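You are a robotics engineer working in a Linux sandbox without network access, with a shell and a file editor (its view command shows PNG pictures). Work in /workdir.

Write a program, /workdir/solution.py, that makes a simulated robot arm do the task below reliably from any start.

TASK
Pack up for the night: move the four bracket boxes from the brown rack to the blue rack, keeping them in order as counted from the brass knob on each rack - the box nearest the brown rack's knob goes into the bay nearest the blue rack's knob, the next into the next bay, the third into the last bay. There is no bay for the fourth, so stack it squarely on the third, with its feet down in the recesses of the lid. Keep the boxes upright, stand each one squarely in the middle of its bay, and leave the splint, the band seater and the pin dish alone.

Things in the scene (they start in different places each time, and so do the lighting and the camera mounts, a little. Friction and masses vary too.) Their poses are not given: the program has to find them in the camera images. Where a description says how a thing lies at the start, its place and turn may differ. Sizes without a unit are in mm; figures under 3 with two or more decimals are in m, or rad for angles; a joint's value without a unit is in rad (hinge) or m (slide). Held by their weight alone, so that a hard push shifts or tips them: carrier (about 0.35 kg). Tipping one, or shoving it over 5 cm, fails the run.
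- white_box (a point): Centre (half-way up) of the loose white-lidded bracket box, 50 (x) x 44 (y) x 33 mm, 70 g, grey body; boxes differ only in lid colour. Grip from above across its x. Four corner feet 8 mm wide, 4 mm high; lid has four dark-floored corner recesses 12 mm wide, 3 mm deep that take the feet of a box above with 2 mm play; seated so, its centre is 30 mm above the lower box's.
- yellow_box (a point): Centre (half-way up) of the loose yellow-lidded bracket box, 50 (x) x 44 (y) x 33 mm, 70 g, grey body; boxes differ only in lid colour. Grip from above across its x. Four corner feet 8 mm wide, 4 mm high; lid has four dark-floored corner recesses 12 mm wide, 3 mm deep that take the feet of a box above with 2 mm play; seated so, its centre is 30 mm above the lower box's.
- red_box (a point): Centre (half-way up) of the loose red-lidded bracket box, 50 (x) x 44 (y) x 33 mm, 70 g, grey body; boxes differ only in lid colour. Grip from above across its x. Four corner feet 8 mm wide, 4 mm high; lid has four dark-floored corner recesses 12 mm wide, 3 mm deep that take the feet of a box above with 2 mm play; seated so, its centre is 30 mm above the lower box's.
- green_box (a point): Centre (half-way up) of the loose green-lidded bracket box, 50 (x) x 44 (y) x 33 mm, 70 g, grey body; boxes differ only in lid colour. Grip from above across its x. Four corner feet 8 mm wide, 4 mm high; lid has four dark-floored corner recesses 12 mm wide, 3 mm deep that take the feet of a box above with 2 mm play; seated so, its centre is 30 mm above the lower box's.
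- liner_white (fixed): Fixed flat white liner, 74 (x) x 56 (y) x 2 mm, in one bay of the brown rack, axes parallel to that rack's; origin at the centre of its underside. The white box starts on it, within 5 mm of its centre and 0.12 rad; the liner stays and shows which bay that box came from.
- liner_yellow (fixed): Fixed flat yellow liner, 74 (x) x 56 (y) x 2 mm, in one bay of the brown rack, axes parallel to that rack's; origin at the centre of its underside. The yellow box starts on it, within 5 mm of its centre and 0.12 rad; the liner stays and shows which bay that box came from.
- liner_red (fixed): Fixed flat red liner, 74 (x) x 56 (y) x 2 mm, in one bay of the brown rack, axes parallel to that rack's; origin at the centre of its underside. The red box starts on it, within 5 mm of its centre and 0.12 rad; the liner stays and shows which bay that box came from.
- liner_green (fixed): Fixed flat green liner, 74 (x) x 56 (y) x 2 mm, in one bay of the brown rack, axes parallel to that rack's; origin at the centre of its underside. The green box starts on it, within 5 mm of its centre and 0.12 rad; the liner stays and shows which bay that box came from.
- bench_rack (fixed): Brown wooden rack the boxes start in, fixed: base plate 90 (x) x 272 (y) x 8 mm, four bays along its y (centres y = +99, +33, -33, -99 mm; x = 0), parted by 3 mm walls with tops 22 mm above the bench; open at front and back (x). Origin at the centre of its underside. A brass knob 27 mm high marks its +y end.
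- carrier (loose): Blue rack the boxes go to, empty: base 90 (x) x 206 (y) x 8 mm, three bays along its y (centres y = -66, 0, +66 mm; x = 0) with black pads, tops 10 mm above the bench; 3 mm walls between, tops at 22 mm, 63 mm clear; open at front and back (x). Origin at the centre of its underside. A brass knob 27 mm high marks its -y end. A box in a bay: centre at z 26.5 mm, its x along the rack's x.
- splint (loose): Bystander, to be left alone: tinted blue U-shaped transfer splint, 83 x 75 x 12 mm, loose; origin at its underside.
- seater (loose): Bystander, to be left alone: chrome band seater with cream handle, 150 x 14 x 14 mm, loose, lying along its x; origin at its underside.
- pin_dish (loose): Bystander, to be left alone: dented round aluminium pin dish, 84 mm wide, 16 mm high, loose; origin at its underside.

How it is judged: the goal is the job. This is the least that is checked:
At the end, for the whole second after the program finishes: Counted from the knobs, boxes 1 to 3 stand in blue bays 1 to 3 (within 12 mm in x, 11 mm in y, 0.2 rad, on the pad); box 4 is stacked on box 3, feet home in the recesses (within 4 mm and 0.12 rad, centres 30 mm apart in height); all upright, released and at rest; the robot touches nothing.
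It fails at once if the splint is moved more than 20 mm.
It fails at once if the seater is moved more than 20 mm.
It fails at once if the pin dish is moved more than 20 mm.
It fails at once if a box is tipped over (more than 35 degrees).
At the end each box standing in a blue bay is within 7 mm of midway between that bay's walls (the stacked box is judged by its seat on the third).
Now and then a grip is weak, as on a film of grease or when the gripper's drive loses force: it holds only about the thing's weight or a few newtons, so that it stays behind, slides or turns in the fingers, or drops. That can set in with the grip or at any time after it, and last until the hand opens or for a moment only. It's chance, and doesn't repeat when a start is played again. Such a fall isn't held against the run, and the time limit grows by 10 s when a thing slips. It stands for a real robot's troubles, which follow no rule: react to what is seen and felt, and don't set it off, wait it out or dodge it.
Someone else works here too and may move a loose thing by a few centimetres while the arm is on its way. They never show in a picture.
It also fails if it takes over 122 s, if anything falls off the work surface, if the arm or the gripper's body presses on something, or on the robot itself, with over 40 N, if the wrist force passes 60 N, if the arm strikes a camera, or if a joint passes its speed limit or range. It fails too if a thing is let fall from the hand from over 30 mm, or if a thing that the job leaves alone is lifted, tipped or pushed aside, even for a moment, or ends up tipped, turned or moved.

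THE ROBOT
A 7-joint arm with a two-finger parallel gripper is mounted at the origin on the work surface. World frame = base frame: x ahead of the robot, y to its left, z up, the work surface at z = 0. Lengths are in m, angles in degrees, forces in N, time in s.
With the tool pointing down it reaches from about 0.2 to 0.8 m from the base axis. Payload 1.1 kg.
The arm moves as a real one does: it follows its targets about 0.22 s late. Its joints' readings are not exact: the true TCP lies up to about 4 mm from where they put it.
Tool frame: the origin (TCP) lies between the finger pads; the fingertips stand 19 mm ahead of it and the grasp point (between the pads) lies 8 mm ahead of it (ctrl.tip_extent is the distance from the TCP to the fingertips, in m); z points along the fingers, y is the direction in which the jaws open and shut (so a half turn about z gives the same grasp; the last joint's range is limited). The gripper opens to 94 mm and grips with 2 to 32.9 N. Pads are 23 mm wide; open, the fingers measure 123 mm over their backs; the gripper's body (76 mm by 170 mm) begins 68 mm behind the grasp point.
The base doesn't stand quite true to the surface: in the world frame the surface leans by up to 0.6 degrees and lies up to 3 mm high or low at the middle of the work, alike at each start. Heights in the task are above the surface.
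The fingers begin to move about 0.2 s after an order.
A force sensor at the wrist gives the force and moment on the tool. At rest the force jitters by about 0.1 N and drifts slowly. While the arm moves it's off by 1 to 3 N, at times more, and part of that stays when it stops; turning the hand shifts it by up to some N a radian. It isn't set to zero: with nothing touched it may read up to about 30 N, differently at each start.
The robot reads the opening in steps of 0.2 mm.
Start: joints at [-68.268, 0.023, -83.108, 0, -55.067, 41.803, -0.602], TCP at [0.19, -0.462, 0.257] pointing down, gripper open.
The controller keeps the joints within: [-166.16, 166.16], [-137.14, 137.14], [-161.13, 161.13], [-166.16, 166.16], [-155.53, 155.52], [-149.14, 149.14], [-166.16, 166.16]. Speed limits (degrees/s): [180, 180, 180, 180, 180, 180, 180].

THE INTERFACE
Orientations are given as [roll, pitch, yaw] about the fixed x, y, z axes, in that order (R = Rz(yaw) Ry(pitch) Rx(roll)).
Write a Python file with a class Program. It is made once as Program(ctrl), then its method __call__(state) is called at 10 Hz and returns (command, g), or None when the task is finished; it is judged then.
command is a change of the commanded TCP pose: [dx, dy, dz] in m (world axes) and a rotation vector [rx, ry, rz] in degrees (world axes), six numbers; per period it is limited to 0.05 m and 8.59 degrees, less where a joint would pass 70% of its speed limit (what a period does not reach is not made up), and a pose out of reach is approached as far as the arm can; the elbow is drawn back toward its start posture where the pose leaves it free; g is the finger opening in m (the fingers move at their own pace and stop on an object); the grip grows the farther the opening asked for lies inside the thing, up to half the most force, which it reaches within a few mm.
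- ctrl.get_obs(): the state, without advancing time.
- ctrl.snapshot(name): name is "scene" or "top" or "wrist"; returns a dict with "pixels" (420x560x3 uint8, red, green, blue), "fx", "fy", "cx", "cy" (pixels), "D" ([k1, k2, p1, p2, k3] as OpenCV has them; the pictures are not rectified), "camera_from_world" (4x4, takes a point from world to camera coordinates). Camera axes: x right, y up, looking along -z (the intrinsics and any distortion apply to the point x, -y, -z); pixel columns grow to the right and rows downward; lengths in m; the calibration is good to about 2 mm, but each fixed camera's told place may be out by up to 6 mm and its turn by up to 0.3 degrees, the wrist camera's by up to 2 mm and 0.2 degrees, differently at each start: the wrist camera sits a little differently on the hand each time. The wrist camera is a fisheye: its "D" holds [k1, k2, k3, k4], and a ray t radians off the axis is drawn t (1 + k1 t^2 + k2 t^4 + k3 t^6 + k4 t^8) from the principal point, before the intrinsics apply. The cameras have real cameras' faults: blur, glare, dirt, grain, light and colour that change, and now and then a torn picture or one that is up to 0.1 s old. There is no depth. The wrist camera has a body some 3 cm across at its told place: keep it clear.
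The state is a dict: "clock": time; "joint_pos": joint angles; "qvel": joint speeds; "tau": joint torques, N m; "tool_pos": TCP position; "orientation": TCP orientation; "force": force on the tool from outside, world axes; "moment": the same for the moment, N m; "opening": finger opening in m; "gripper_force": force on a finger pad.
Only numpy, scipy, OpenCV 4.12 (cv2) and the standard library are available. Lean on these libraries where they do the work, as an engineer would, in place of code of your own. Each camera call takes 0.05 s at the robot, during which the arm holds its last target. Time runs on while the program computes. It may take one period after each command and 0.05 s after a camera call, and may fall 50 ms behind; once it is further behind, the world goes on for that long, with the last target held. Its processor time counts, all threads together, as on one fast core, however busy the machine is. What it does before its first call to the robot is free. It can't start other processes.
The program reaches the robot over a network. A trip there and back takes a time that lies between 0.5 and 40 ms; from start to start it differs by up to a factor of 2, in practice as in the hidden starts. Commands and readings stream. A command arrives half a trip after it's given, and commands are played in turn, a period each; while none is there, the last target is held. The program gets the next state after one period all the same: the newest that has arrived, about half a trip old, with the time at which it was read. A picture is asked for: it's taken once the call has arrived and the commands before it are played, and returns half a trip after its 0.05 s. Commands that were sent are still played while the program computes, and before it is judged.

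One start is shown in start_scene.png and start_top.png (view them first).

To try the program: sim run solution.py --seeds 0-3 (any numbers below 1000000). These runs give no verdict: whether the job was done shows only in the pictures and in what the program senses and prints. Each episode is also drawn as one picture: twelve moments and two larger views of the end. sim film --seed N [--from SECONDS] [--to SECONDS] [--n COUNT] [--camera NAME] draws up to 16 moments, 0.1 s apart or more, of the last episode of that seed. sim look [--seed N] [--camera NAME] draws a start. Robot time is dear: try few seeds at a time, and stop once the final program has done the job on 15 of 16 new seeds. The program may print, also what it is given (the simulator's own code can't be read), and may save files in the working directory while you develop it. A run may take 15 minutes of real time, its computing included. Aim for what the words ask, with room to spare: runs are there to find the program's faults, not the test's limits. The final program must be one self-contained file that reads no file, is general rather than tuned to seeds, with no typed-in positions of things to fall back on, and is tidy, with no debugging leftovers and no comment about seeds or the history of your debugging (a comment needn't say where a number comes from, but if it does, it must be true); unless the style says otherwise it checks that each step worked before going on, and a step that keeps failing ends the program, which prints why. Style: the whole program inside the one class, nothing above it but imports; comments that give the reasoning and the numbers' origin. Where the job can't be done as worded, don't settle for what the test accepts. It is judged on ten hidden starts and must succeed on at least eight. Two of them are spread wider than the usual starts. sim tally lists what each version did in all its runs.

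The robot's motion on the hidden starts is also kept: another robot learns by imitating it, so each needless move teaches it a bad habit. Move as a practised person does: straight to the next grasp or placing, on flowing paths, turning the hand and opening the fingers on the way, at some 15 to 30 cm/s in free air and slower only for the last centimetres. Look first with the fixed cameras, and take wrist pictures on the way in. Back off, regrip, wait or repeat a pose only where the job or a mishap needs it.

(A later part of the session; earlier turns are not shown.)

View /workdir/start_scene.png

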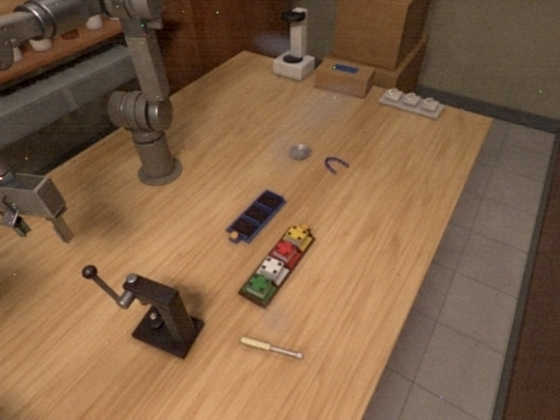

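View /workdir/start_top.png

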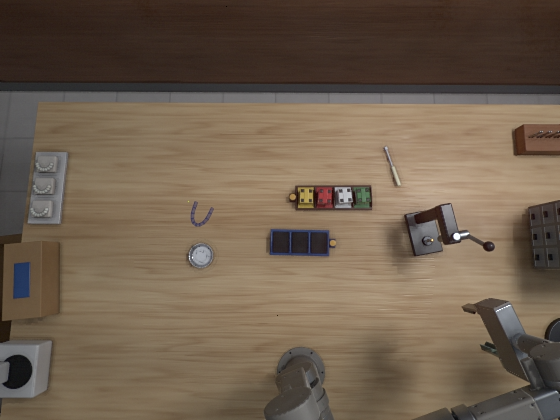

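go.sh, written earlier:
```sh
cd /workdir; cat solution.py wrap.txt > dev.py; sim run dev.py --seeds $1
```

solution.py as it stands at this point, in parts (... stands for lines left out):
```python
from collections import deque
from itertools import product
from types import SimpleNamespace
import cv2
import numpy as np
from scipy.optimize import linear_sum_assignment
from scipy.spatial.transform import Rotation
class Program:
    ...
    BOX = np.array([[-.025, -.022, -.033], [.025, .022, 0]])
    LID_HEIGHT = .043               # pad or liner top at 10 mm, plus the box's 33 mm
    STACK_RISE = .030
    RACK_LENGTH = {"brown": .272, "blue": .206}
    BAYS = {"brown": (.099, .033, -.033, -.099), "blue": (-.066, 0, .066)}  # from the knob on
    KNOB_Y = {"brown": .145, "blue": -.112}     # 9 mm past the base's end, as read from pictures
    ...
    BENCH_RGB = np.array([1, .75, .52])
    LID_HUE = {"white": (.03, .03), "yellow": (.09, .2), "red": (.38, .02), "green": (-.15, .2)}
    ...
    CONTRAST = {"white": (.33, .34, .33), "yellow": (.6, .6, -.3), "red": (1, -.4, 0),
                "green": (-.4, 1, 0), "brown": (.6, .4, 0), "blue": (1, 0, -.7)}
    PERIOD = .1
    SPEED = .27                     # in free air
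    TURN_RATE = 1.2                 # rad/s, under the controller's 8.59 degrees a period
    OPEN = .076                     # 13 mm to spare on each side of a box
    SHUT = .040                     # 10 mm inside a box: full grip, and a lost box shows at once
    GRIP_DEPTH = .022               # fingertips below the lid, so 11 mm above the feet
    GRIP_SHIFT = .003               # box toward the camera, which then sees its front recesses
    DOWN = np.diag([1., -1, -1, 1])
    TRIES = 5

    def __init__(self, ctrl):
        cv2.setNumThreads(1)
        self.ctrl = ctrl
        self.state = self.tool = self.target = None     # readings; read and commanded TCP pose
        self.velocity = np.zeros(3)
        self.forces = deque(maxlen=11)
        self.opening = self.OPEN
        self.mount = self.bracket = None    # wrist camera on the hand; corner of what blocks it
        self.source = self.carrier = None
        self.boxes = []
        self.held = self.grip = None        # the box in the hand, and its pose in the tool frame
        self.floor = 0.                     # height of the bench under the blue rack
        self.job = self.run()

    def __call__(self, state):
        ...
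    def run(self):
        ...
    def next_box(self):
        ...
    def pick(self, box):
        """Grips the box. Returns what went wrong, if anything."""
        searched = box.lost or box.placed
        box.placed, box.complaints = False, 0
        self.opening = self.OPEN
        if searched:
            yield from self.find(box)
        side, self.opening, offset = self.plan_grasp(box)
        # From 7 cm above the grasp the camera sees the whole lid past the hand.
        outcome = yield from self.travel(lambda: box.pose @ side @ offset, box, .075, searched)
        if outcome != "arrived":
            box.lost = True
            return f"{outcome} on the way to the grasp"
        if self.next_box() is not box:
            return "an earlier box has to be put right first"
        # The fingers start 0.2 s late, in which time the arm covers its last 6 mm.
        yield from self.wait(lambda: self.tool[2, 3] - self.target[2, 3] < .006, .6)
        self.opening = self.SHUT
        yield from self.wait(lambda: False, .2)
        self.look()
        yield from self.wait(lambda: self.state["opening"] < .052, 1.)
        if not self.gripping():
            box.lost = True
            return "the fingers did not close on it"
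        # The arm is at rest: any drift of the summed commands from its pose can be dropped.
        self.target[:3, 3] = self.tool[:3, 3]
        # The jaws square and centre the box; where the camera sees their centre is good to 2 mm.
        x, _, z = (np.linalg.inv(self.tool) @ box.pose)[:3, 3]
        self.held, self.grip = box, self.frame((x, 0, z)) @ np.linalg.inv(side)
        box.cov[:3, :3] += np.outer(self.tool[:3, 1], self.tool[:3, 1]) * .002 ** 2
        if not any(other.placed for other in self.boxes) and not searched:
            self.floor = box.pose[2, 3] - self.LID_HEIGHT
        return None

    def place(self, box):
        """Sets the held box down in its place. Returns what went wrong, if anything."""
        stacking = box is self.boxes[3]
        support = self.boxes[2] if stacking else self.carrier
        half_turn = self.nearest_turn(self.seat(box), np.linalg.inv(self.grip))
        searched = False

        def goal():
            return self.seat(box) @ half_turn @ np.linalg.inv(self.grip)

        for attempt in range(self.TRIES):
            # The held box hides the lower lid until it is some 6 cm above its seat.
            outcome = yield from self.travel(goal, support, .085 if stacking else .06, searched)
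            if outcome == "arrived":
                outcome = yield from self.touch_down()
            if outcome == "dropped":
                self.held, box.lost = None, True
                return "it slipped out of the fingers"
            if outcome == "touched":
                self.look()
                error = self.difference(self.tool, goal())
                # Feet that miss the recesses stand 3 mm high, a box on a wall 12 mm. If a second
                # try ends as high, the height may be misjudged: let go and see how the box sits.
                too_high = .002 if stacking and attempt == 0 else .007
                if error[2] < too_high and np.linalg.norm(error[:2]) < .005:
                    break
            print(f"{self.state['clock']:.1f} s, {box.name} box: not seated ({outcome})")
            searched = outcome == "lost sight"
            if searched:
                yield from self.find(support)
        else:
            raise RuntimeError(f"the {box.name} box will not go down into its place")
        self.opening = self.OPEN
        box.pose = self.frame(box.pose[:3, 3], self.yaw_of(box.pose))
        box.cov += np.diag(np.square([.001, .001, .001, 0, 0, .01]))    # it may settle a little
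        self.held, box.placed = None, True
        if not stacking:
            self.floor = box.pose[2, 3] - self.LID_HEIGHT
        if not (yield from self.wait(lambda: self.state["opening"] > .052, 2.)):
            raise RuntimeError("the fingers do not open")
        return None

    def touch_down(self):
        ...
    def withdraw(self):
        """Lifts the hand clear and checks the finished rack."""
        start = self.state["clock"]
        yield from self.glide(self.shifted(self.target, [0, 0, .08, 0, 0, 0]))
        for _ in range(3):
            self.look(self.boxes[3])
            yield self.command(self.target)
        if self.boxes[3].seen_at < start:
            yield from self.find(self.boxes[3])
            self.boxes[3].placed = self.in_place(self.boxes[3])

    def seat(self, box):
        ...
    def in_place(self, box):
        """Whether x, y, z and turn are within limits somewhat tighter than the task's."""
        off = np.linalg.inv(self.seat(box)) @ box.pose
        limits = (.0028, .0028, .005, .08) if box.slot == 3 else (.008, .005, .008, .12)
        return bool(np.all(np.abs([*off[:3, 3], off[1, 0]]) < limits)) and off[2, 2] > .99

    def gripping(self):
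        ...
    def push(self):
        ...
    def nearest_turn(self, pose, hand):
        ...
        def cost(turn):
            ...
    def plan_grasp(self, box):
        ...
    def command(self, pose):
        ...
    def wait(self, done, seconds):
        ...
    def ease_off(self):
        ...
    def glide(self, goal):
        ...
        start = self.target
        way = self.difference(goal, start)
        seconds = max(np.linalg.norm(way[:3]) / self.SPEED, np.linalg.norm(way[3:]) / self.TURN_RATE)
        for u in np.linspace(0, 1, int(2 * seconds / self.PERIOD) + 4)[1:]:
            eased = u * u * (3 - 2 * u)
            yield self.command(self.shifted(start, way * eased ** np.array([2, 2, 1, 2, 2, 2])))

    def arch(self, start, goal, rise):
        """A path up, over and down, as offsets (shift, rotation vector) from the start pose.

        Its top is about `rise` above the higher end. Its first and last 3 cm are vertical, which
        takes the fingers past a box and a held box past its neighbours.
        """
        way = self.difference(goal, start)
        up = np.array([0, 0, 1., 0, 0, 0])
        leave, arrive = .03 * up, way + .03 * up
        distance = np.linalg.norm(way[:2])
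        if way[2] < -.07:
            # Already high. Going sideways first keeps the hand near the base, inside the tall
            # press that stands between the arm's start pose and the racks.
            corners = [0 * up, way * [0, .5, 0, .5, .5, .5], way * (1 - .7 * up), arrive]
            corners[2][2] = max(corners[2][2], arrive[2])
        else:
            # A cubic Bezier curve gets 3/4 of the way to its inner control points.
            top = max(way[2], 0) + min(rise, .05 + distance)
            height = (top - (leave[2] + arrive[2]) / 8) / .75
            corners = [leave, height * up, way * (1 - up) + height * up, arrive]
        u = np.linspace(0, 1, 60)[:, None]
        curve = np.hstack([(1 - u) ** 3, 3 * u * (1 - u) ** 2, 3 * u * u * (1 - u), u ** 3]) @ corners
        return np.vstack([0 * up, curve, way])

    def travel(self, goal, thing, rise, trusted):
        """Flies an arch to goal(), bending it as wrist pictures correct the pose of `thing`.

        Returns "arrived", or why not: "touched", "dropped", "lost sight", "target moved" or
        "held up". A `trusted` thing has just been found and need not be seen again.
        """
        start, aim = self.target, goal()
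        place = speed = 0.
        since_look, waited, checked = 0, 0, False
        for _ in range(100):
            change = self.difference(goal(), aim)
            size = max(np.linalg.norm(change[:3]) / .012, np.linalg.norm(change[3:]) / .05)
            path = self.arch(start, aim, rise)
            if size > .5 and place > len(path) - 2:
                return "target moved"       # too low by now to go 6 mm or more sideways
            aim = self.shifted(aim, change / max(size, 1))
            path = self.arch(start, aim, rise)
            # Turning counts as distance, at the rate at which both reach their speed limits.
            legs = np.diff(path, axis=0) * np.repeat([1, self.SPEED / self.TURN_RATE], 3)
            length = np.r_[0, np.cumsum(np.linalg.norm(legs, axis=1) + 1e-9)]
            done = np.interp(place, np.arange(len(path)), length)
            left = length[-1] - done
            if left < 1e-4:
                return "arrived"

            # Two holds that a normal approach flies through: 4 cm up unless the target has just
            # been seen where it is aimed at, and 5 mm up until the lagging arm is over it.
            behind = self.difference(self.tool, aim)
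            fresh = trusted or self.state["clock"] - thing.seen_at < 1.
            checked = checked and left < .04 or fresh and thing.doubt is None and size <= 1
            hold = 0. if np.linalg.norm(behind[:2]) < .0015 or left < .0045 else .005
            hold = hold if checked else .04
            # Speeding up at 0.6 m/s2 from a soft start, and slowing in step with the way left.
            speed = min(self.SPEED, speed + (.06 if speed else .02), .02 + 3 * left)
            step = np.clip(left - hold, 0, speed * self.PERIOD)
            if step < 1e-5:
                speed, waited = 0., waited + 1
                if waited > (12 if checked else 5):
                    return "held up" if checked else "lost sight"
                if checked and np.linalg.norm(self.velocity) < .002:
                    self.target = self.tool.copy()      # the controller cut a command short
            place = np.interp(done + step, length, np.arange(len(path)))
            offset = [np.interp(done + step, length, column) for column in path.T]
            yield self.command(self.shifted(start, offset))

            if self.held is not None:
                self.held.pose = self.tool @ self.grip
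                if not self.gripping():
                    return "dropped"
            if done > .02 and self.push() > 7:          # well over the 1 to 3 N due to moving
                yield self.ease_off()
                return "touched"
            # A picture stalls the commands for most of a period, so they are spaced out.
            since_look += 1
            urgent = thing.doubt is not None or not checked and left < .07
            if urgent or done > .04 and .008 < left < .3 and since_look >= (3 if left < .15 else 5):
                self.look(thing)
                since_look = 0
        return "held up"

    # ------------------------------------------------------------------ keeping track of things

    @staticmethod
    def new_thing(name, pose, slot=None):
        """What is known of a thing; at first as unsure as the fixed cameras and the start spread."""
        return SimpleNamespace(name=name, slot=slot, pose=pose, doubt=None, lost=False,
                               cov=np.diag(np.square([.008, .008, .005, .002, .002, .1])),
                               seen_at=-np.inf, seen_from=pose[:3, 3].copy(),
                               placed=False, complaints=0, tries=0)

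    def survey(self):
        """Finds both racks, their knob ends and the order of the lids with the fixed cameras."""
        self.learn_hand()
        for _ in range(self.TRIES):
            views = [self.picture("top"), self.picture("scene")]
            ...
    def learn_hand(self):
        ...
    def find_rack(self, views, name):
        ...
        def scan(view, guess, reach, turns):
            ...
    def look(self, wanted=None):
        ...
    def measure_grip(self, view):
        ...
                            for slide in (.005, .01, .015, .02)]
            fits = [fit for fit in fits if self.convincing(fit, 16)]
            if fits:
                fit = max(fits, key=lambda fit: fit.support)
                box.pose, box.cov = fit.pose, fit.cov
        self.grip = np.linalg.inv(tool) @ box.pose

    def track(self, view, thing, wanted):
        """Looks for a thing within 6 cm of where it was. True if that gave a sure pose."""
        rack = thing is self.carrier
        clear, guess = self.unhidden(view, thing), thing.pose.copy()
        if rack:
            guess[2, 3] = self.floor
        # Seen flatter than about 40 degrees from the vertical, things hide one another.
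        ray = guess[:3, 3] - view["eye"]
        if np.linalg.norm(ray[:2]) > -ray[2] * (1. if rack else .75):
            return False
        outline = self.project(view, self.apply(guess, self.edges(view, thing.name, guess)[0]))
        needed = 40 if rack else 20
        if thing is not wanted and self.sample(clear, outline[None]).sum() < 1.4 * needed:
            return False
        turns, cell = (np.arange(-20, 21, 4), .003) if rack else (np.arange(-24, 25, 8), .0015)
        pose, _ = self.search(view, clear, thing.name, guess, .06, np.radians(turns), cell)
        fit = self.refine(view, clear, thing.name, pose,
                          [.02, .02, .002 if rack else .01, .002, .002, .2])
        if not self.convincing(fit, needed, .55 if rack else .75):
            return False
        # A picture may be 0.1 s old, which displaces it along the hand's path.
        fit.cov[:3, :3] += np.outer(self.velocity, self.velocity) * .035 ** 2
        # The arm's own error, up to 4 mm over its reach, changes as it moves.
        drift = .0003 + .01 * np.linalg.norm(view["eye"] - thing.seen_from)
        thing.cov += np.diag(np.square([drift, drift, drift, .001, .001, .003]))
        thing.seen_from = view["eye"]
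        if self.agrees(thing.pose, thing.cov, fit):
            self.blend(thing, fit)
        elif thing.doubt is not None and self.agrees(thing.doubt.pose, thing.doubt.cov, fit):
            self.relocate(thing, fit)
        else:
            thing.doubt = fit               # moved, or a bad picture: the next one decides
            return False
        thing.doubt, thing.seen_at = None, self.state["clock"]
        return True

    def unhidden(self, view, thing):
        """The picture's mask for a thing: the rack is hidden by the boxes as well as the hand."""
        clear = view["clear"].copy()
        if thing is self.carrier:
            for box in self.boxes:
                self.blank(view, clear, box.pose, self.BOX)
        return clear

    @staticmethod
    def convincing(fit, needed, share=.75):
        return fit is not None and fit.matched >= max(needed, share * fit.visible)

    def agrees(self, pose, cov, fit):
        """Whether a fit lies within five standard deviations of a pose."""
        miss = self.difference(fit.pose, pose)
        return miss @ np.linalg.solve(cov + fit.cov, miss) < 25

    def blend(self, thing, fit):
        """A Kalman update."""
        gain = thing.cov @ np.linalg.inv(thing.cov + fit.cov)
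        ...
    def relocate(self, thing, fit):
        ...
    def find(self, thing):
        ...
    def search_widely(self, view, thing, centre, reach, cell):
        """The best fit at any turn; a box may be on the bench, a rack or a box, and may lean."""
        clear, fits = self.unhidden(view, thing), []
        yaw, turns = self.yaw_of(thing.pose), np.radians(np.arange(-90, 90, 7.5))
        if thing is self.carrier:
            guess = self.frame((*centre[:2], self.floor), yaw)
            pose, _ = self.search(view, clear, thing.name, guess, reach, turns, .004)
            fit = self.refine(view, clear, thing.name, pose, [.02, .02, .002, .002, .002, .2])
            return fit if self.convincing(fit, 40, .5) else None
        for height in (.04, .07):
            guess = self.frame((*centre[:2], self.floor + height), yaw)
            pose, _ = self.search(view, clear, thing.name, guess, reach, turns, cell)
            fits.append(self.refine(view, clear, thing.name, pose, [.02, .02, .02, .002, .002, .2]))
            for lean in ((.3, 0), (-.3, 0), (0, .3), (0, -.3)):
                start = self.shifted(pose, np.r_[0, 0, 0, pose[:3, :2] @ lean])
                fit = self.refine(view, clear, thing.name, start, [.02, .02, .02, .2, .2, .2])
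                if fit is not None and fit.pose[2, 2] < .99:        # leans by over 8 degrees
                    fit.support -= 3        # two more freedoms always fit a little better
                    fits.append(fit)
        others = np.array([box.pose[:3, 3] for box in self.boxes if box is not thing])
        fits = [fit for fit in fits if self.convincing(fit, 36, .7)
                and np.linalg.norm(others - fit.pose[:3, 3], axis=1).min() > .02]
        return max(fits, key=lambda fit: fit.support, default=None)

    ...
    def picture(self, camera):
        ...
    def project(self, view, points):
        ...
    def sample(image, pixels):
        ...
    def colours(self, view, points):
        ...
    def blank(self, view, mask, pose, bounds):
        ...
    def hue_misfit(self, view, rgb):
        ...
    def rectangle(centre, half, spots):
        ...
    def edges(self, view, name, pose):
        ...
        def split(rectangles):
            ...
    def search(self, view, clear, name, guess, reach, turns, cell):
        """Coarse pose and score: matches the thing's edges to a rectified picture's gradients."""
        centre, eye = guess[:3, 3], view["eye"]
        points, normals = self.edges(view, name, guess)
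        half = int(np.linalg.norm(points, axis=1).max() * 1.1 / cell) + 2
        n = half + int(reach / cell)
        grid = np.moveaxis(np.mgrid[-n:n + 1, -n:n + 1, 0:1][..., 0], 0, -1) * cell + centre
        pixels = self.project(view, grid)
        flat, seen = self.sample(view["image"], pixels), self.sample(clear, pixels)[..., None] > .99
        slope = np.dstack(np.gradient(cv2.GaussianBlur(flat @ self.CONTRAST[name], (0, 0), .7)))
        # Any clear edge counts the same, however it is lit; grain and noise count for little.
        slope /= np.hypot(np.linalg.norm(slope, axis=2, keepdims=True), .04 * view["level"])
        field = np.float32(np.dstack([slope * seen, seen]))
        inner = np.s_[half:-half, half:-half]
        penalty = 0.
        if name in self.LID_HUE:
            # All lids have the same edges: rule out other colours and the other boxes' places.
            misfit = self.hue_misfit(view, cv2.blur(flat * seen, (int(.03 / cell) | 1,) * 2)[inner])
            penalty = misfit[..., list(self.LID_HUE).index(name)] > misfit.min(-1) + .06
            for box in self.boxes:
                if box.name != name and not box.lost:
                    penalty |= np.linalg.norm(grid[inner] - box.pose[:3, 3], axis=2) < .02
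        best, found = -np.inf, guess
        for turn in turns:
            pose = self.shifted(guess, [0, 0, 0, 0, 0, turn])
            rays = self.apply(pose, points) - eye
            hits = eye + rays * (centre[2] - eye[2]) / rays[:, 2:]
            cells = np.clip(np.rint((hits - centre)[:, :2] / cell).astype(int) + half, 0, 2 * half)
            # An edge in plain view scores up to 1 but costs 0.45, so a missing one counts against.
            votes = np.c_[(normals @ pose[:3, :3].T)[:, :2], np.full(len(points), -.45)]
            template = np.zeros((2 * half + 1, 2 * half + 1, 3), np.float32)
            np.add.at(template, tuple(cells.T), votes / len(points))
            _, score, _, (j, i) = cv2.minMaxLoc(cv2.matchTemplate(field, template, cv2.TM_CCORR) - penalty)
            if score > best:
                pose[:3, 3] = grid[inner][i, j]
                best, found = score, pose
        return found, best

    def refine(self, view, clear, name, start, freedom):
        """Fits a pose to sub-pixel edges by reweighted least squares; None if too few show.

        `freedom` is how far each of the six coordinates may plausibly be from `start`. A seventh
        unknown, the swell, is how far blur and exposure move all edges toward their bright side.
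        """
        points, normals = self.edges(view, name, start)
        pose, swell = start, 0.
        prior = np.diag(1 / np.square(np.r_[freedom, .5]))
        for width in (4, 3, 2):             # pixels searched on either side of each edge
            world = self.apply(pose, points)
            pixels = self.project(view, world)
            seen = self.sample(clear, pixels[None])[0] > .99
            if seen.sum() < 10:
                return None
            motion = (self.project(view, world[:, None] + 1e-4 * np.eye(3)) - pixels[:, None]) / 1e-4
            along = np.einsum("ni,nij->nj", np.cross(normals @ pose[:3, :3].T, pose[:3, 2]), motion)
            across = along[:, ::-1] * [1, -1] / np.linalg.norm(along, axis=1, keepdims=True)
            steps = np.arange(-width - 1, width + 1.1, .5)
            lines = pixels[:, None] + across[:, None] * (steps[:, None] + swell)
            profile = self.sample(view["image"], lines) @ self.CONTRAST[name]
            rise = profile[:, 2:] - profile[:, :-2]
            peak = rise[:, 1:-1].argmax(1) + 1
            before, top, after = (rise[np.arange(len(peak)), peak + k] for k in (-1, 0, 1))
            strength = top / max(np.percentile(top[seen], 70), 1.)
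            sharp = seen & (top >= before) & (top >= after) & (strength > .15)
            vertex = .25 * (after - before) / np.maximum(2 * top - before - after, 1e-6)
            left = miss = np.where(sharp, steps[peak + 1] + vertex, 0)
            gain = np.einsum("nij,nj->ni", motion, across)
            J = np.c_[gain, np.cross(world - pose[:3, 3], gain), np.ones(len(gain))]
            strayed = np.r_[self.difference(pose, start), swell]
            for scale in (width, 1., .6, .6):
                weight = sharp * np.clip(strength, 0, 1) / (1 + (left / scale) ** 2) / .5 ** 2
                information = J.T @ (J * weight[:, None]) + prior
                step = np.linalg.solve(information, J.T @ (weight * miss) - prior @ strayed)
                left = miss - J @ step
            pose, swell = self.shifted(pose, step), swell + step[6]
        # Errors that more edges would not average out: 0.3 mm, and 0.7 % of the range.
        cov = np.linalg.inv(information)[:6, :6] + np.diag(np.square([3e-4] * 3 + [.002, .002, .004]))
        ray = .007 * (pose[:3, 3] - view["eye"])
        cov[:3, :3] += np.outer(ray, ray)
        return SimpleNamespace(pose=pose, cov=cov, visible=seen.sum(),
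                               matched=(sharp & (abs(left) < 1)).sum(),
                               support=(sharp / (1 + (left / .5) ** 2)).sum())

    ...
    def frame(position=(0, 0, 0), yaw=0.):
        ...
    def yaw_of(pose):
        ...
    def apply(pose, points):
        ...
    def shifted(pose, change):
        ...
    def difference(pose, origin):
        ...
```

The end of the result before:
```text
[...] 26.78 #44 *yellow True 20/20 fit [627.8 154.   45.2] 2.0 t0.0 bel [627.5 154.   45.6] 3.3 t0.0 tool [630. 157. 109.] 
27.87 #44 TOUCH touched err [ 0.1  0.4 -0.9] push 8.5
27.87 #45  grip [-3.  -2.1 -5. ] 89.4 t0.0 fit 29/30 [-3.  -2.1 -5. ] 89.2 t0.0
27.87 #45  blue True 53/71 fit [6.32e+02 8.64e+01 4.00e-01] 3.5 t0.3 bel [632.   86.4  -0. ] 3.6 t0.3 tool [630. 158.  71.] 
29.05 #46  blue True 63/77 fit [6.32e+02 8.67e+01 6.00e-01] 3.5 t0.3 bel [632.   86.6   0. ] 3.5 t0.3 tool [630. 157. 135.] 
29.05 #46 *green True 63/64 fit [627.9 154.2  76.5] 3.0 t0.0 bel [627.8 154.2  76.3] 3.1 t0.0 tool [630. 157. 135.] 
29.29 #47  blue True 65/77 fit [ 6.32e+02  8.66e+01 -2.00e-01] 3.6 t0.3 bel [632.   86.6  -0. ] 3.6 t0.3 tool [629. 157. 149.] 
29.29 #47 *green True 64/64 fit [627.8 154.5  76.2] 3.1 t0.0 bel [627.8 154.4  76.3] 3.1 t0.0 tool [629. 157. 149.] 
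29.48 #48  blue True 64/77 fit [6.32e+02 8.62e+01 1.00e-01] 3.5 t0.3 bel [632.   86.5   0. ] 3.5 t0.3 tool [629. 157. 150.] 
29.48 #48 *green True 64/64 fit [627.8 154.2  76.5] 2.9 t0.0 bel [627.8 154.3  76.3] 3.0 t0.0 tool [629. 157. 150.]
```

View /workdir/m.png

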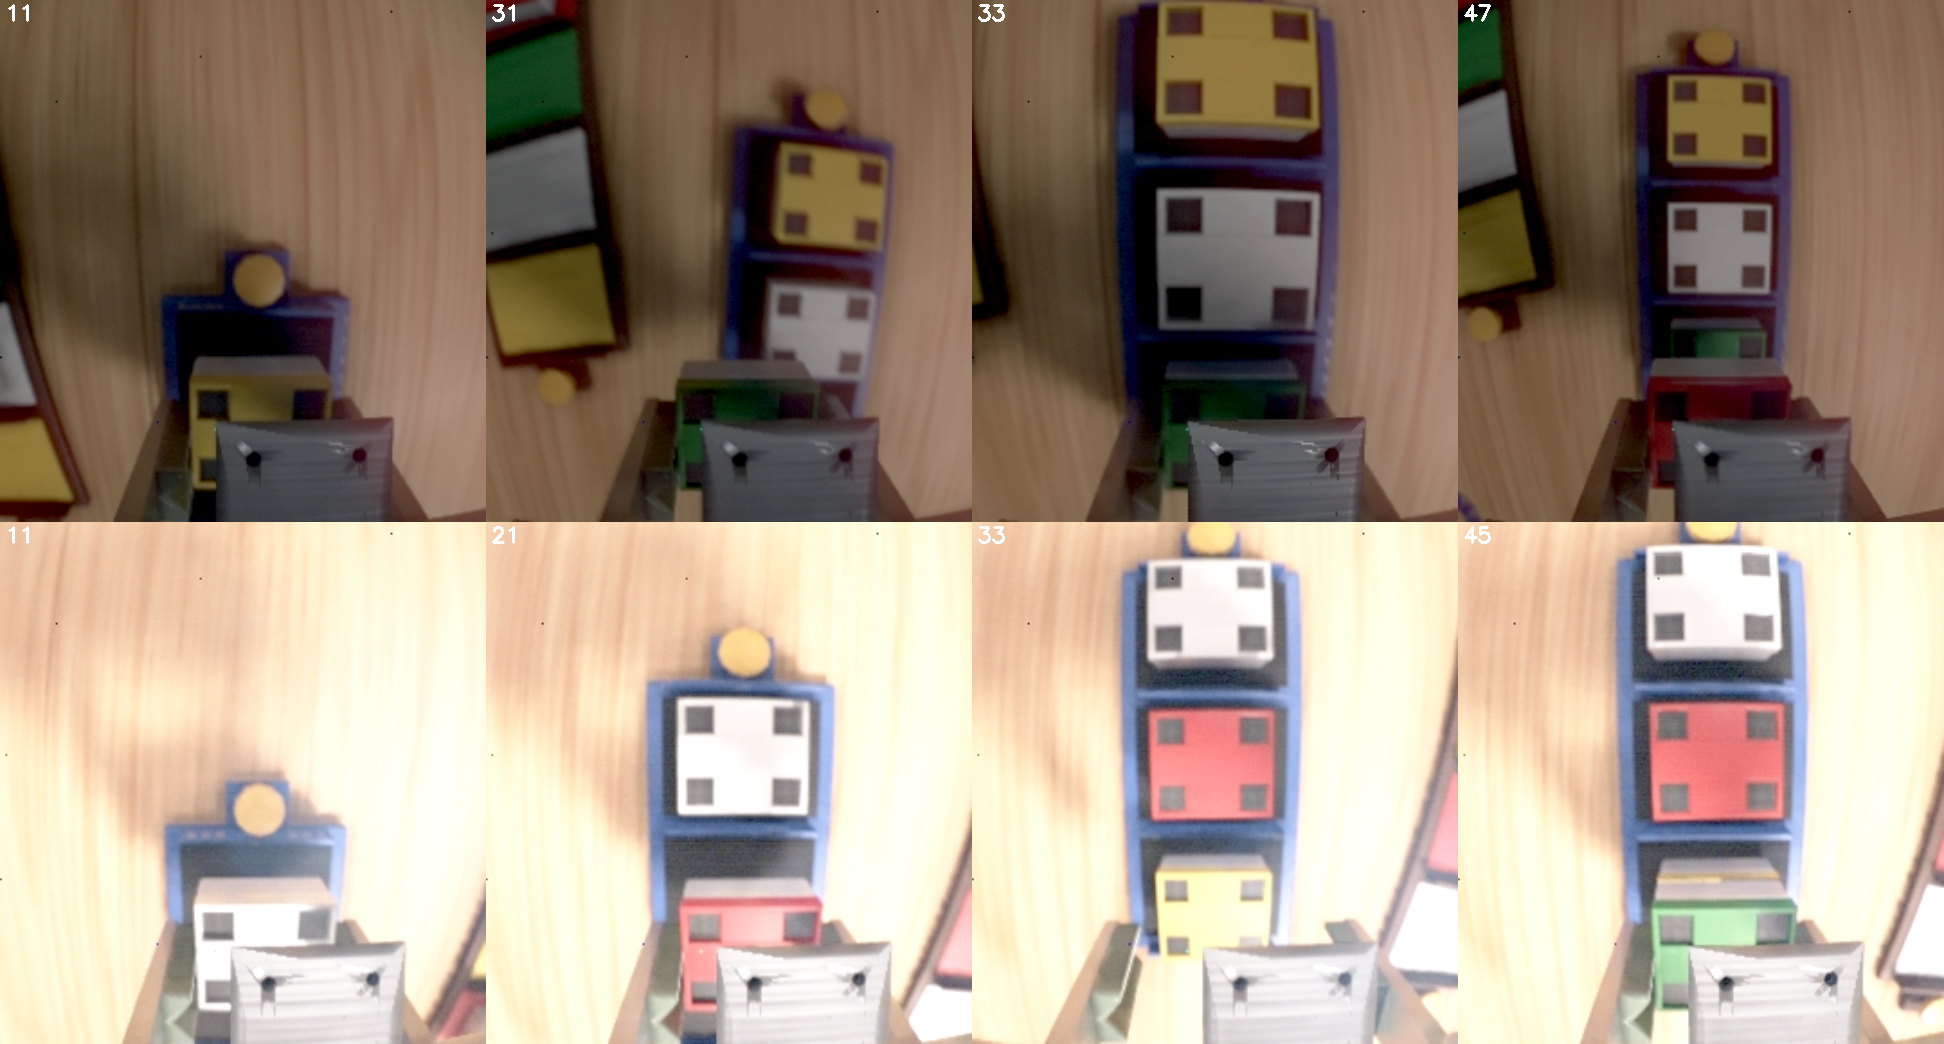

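```bash
cd /workdir; cat > ed.py <<'E'
s=open('solution.py').read()
def rep(a,b):
    global s
    assert s.count(a)==1,(s.count(a),a)
    s=s.replace(a,b)
def between(a,b,new):
    global s
    i=s.index(a);j=s.index(b,i);s=s[:i]+new+s[j:]
def save(): open('solution.py','w').write(s)
E
python3 - <<'E'
from ed import *
rep("""    DOWN = np.diag""","""    # Approaches. rise: top of the path over its higher end; drop: length of the vertical end;
    # gate: height at which hand or load is still about 1 cm clear; play: side error allowed at
    # the last moment. The camera sees a whole lid from 7 cm up, and past a held box the lower
    # lid's front recesses from 4 cm up. A box is carried low, 27 mm over the other lids.
    TO_GRASP = SimpleNamespace(rise=.075, drop=.03, gate=.032, play=.005)
    TO_BAY = SimpleNamespace(rise=.06, drop=.03, gate=.04, play=.004)
    TO_STACK = SimpleNamespace(rise=.065, drop=.05, gate=.015, play=.0015)
    DOWN = np.diag""")
rep("""        # From 7 cm above the grasp the camera sees the whole lid past the hand.
        outcome = yield from self.travel(lambda: box.pose @ side @ offset, box, .075, searched)""",
"""        outcome = yield from self.travel(lambda: box.pose @ side @ offset, box, self.TO_GRASP, searched)""")
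rep("""            # The held box hides the lower lid until it is some 6 cm above its seat.
            outcome = yield from self.travel(goal, support, .085 if stacking else .06, searched)""",
"""            outcome = yield from self.travel(goal, support, approach, searched)""")
rep("""        support = self.boxes[2] if stacking else self.carrier
""","""        support, approach = (self.boxes[2], self.TO_STACK) if stacking else (self.carrier, self.TO_BAY)
""")
rep("""        # The jaws square and centre the box; where the camera sees their centre is good to 2 mm.
        x, _, z = (np.linalg.inv(self.tool) @ box.pose)[:3, 3]
        self.held, self.grip = box, self.frame((x, 0, z)) @ np.linalg.inv(side)""",
"""        # The jaws square and centre the box. The camera sees their centre up to 2 mm aside, by
        # the same amount as in the last grip.
        x, _, z = (np.linalg.inv(self.tool) @ box.pose)[:3, 3]
        self.held, self.grip = box, self.frame((x, self.grip[1, 3], z)) @ np.linalg.inv(side)""")
rep("""        self.held = self.grip = None        # the box in the hand, and its pose in the tool frame
""","""        self.held = None                    # the box in the hand
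        self.grip = np.eye(4)               # its pose in the tool frame
""")
rep("def arch(self, start, goal, rise):","def arch(self, start, goal, approach):")
rep("""        Its top is about `rise` above the higher end. Its first and last 3 cm are vertical, which
        takes the fingers past a box and a held box past its neighbours.""","""        Its first 3 cm are vertical, which takes the fingers off a box, or a box out of its bay.""")
rep("way + .03 * up","way + approach.drop * up")
rep("min(rise, .05 + distance)","min(approach.rise, .06 + distance)")
rep("def travel(self, goal, thing, rise, trusted):","def travel(self, goal, thing, approach, trusted):")
between("        start, aim = self.target, goal()","            # Turning counts","""        start, aim = self.target, goal()
        place, speed, left = 0., 0., np.inf
        since_look, waited, checked = 0, 0, False
        for _ in range(100):
            # The aim follows the goal by at most 12 mm and 3 degrees a period.
            change = self.difference(goal(), aim)
            size = max(np.linalg.norm(change[:3]) / .012, np.linalg.norm(change[3:]) / .05)
            committed = checked and left < approach.gate - .001
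            if committed and size > .5:
                return "target moved"       # too low by now to go sideways
            aim = self.shifted(aim, change / max(size, 1))
            path = self.arch(start, aim, approach)
""")
between("            # Two holds","            # Speeding up","""            # Two holds that a normal approach flies through: at the gate unless the target has
            # just been seen where it is aimed at, and 5 mm up until the lagging arm is over it.
            fresh = trusted or self.state["clock"] - thing.seen_at < 1.
            checked = committed or fresh and thing.doubt is None and size <= 1
            over = np.linalg.norm((self.tool - aim)[:2, 3]) < approach.play or left < .0045
            hold = approach.gate if not checked else 0. if over else .005
""")
rep("not checked and left < .07","not checked and left < approach.gate + .025")
between("    def track(","    def unhidden(",'''    def track(self, view, thing, wanted):
        """Looks for a thing within 6 cm of where it was. True if that gave a sure pose."""
        rack = thing is self.carrier
        guess = thing.pose.copy()
        if rack:
            guess[2, 3] = self.floor
        # Seen flatter than about 40 degrees from the vertical, things hide one another.
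        ray = guess[:3, 3] - view["eye"]
        if np.linalg.norm(ray[:2]) > -ray[2] * (1. if rack else .75):
            return False
        # The arm's own error, up to 4 mm over its reach, changes as it moves.
        drift = .0003 + .015 * np.linalg.norm(view["eye"] - thing.seen_from)
        thing.cov += np.diag(np.square([drift, drift, drift, .001, .001, .003]))
        thing.seen_from = view["eye"]

        # A few edges confirm a thing where it is expected; it takes more to place it elsewhere.
        # The rack is always searched for, since its long sides fit wherever it lies along them.
        clear = self.unhidden(view, thing)
        few, many, share = (18, 22, .55) if rack else (14, 28, .75)
        fit = None if rack else self.refine(view, clear, thing.name, guess,
                                            [.004, .004, .004, .002, .002, .03])
        if not self.convincing(fit, few, share):
            if not rack and thing is not wanted and (fit is None or fit.visible < many):
                return False                # behind the hand
            turns, cell = (np.arange(-20, 21, 5), .003) if rack else (np.arange(-24, 25, 8), .0015)
            pose, _ = self.search(view, clear, thing.name, guess, .06, np.radians(turns), cell)
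            fit = self.refine(view, clear, thing.name, pose,
                              [.02, .02, .002 if rack else .005, .002, .002, .2])
            if not self.convincing(fit, few, share):
                return False
        # A picture may be 0.1 s old, which displaces it along the hand's path.
        fit.cov[:3, :3] += np.outer(self.velocity, self.velocity) * .03 ** 2
        if self.agrees(thing.pose, thing.cov, fit):
            self.blend(thing, fit)
        elif fit.matched < many:
            return False
        elif thing.doubt is not None and self.agrees(thing.doubt.pose, 2 * thing.doubt.cov, fit):
            self.relocate(thing, fit)
        else:
            thing.doubt = fit               # moved, or a bad picture: the next one decides
            return False
        thing.doubt, thing.seen_at = None, self.state["clock"]
        return True

''')
rep("""                    penalty |= np.linalg.norm(grid[inner] - box.pose[:3, 3], axis=2) < .02""",
"""                    penalty |= self.overlaps(grid[inner], box)""")
rep("""        others = np.array([box.pose[:3, 3] for box in self.boxes if box is not thing])
        fits = [fit for fit in fits if self.convincing(fit, 36, .7)
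                and np.linalg.norm(others - fit.pose[:3, 3], axis=1).min() > .02]""",
"""        others = [box for box in self.boxes if box is not thing]
        fits = [fit for fit in fits if self.convincing(fit, 36, .7)
                and not any(self.overlaps(fit.pose[:3, 3], box) for box in others)]""")
rep('''    @staticmethod
    def convincing(''','''    @staticmethod
    def overlaps(lids, box):
        """Whether boxes with these lid centres would stand well inside another box."""
        return np.linalg.norm((lids - box.pose[:3, 3]) / [.038, .038, .022], axis=-1) < 1

    @staticmethod
    def convincing(''')
between("        # Errors that more edges","        return SimpleNamespace(pose=pose, cov","""        # Errors that more edges would not average out, as found in sample pictures: 0.3 mm for a
        # lid, 1 mm for a rack, and in range 1 mm at 13 cm, growing with its square.
        least = .0003 if name in self.LID_HUE else .001
        cov = np.linalg.inv(information)[:6, :6] + np.diag(np.square([least] * 3 + [.002, .002, .006]))
        ray = pose[:3, 3] - view["eye"]
        cov[:3, :3] += np.outer(ray, ray) * (ray @ ray) * .06 ** 2
""")
rep("""        for _ in range(3):
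            self.look(self.boxes[3])
            yield self.command(self.target)
""","""        for _ in range(3):
            self.look(self.boxes[3])
            if self.boxes[3].seen_at > start and not any(box.complaints or box.doubt for box in self.boxes):
                break
            yield self.command(self.target)
""")
rep("(.008, .005, .008, .12)","(.009, .0055, .008, .14)")
save()
E
sed -i 's/^import pickle, time/import pickle, time; np.set_printoptions(suppress=True)/' wrap.txt; time bash go.sh 2-7
```

```text
seed 2: ran (47.09 s, 1.27 s of it while the program computed)
  peaks (forces smoothed over 0.04 s; joint_speed as a share of its limit): {'wrist_N': 34.58, 'joint_speed': 0.31}; upsets: ['carrier was moved 19 mm at 4.0 s']
  printed:
    6.8 s, red box: not seated (target moved)
    28.4 s, yellow box: not seated (touched)
    33.6 reloc yellow [729.4 108.1  75.1] -8.3 t0.0 -> [729.3 108.   74.9] -8.2 t0.0
    38.9 s, yellow box: not seated (lost sight)
    Stopped: the green box is not to be seen
    log 282218 final [('red', '[-0.8  1.5 -1.4] 0.4 t0.2'), ('white', '[0.2 0.5 0.1] 0.4 t0.1'), ('green', '[-3.6 -1.8  0.3] 0.5 t0.0'), ('yellow', '[ 37.3   5.4 145.8] -0.3 t0.1')]
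seed 3: ran (27.07 s, 0.26 s of it while the program computed)
  peaks (forces smoothed over 0.04 s; joint_speed as a share of its limit): {'wrist_N': 17.46, 'joint_speed': 0.27}; upsets: ['carrier was moved 25 mm at 2.4 s']
  printed:
    Packed, from the knob: white, green, yellow, red
    log 499637 final [('white', '[-0.8 -0.5 -1.1] 0.0 t0.1'), ('green', '[-0.3  0.7 -2.1] -0.2 t0.0'), ('yellow', '[-0.2  1.4 -1.8] -0.1 t0.0'), ('red', '[-0.2  1.  -1.2] -0.0 t0.0')]
seed 4: ran (28.59 s, 0.26 s of it while the program computed)
  peaks (forces smoothed over 0.04 s; joint_speed as a share of its limit): {'wrist_N': 12.79, 'joint_speed': 0.34}
  printed:
    Packed, from the knob: green, red, yellow, white
    log 515237 final [('green', '[-0.3 -1.4 -0.4] 0.7 t0.1'), ('red', '[-0.3 -1.3 -0.4] 0.4 t0.0'), ('yellow', '[ 0.8 -0.5 -1.2] 0.3 t0.0'), ('white', '[-0.1  0.3  0.1] -0.1 t0.0')]
seed 5: ran (29.22 s, 0.29 s of it while the program computed)
  peaks (forces smoothed over 0.04 s; joint_speed as a share of its limit): {'wrist_N': 20.59, 'joint_speed': 0.28}
  printed:
    Packed, from the knob: red, green, yellow, white
    log 456565 final [('red', '[-0.5 -0.1 -1.9] -0.3 t0.1'), ('green', '[-0.2  0.4 -1.7] -0.3 t0.0'), ('yellow', '[ 0.1 -0.7 -1.2] 0.1 t0.0'), ('white', '[ 0.   0.7 -0.5] -0.1 t0.0')]
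seed 6: ran (31.34 s, 0.54 s of it while the program computed)
  peaks (forces smoothed over 0.04 s; joint_speed as a share of its limit): {'wrist_N': 9.37, 'joint_speed': 0.3}
  printed:
    4.1 reloc white [577.5 148.   44. ] -27.4 t0.0 -> [571.7 143.6  47.1] -3.2 t0.0
    25.8 s, red box: not seated (lost sight)
    27.0 reloc green [710.7 158.   44.1] -3.1 t0.0 -> [710.6 158.8  41.1] -3.1 t0.0
    Packed, from the knob: white, yellow, green, red
    log 290989 final [('white', '[ 0.5 -0.5  0.5] 0.5 t0.1'), ('yellow', '[ 2.   1.3 -0.3] 0.4 t0.1'), ('green', '[ 0.1  2.1 -5.2] 0.2 t0.0'), ('red', '[ 0.7  0.1 -0.1] -0.1 t0.0')]
seed 7: ran (28.98 s, 0.23 s of it while the program computed)
  peaks (forces smoothed over 0.04 s; joint_speed as a share of its limit): {'wrist_N': 26.68, 'joint_speed': 0.31}
  printed:
    Packed, from the knob: yellow, green, white, red
    log 457385 final [('yellow', '[-0.6 -0.1 -2.1] -0.2 t0.1'), ('green', '[-0.3  0.9 -2.4] -0.4 t0.0'), ('white', '[-0.1  1.1 -0.9] -0.3 t0.0'), ('red', '[-0.1  1.1 -1.2] -0.1 t0.0')]
seed 2 drawn, picture: /workdir/pics/film_23_2.png
seed 3 drawn, picture: /workdir/pics/film_23_3.png
seed 4 drawn, picture: /workdir/pics/film_23_4.png
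seed 5 drawn, picture: /workdir/pics/film_23_5.png
seed 6 drawn, picture: /workdir/pics/film_23_6.png
seed 7 drawn, picture: /workdir/pics/film_23_7.png
6 run

real	3m20.139s
user	0m0.048s
sys	0m0.007s
```

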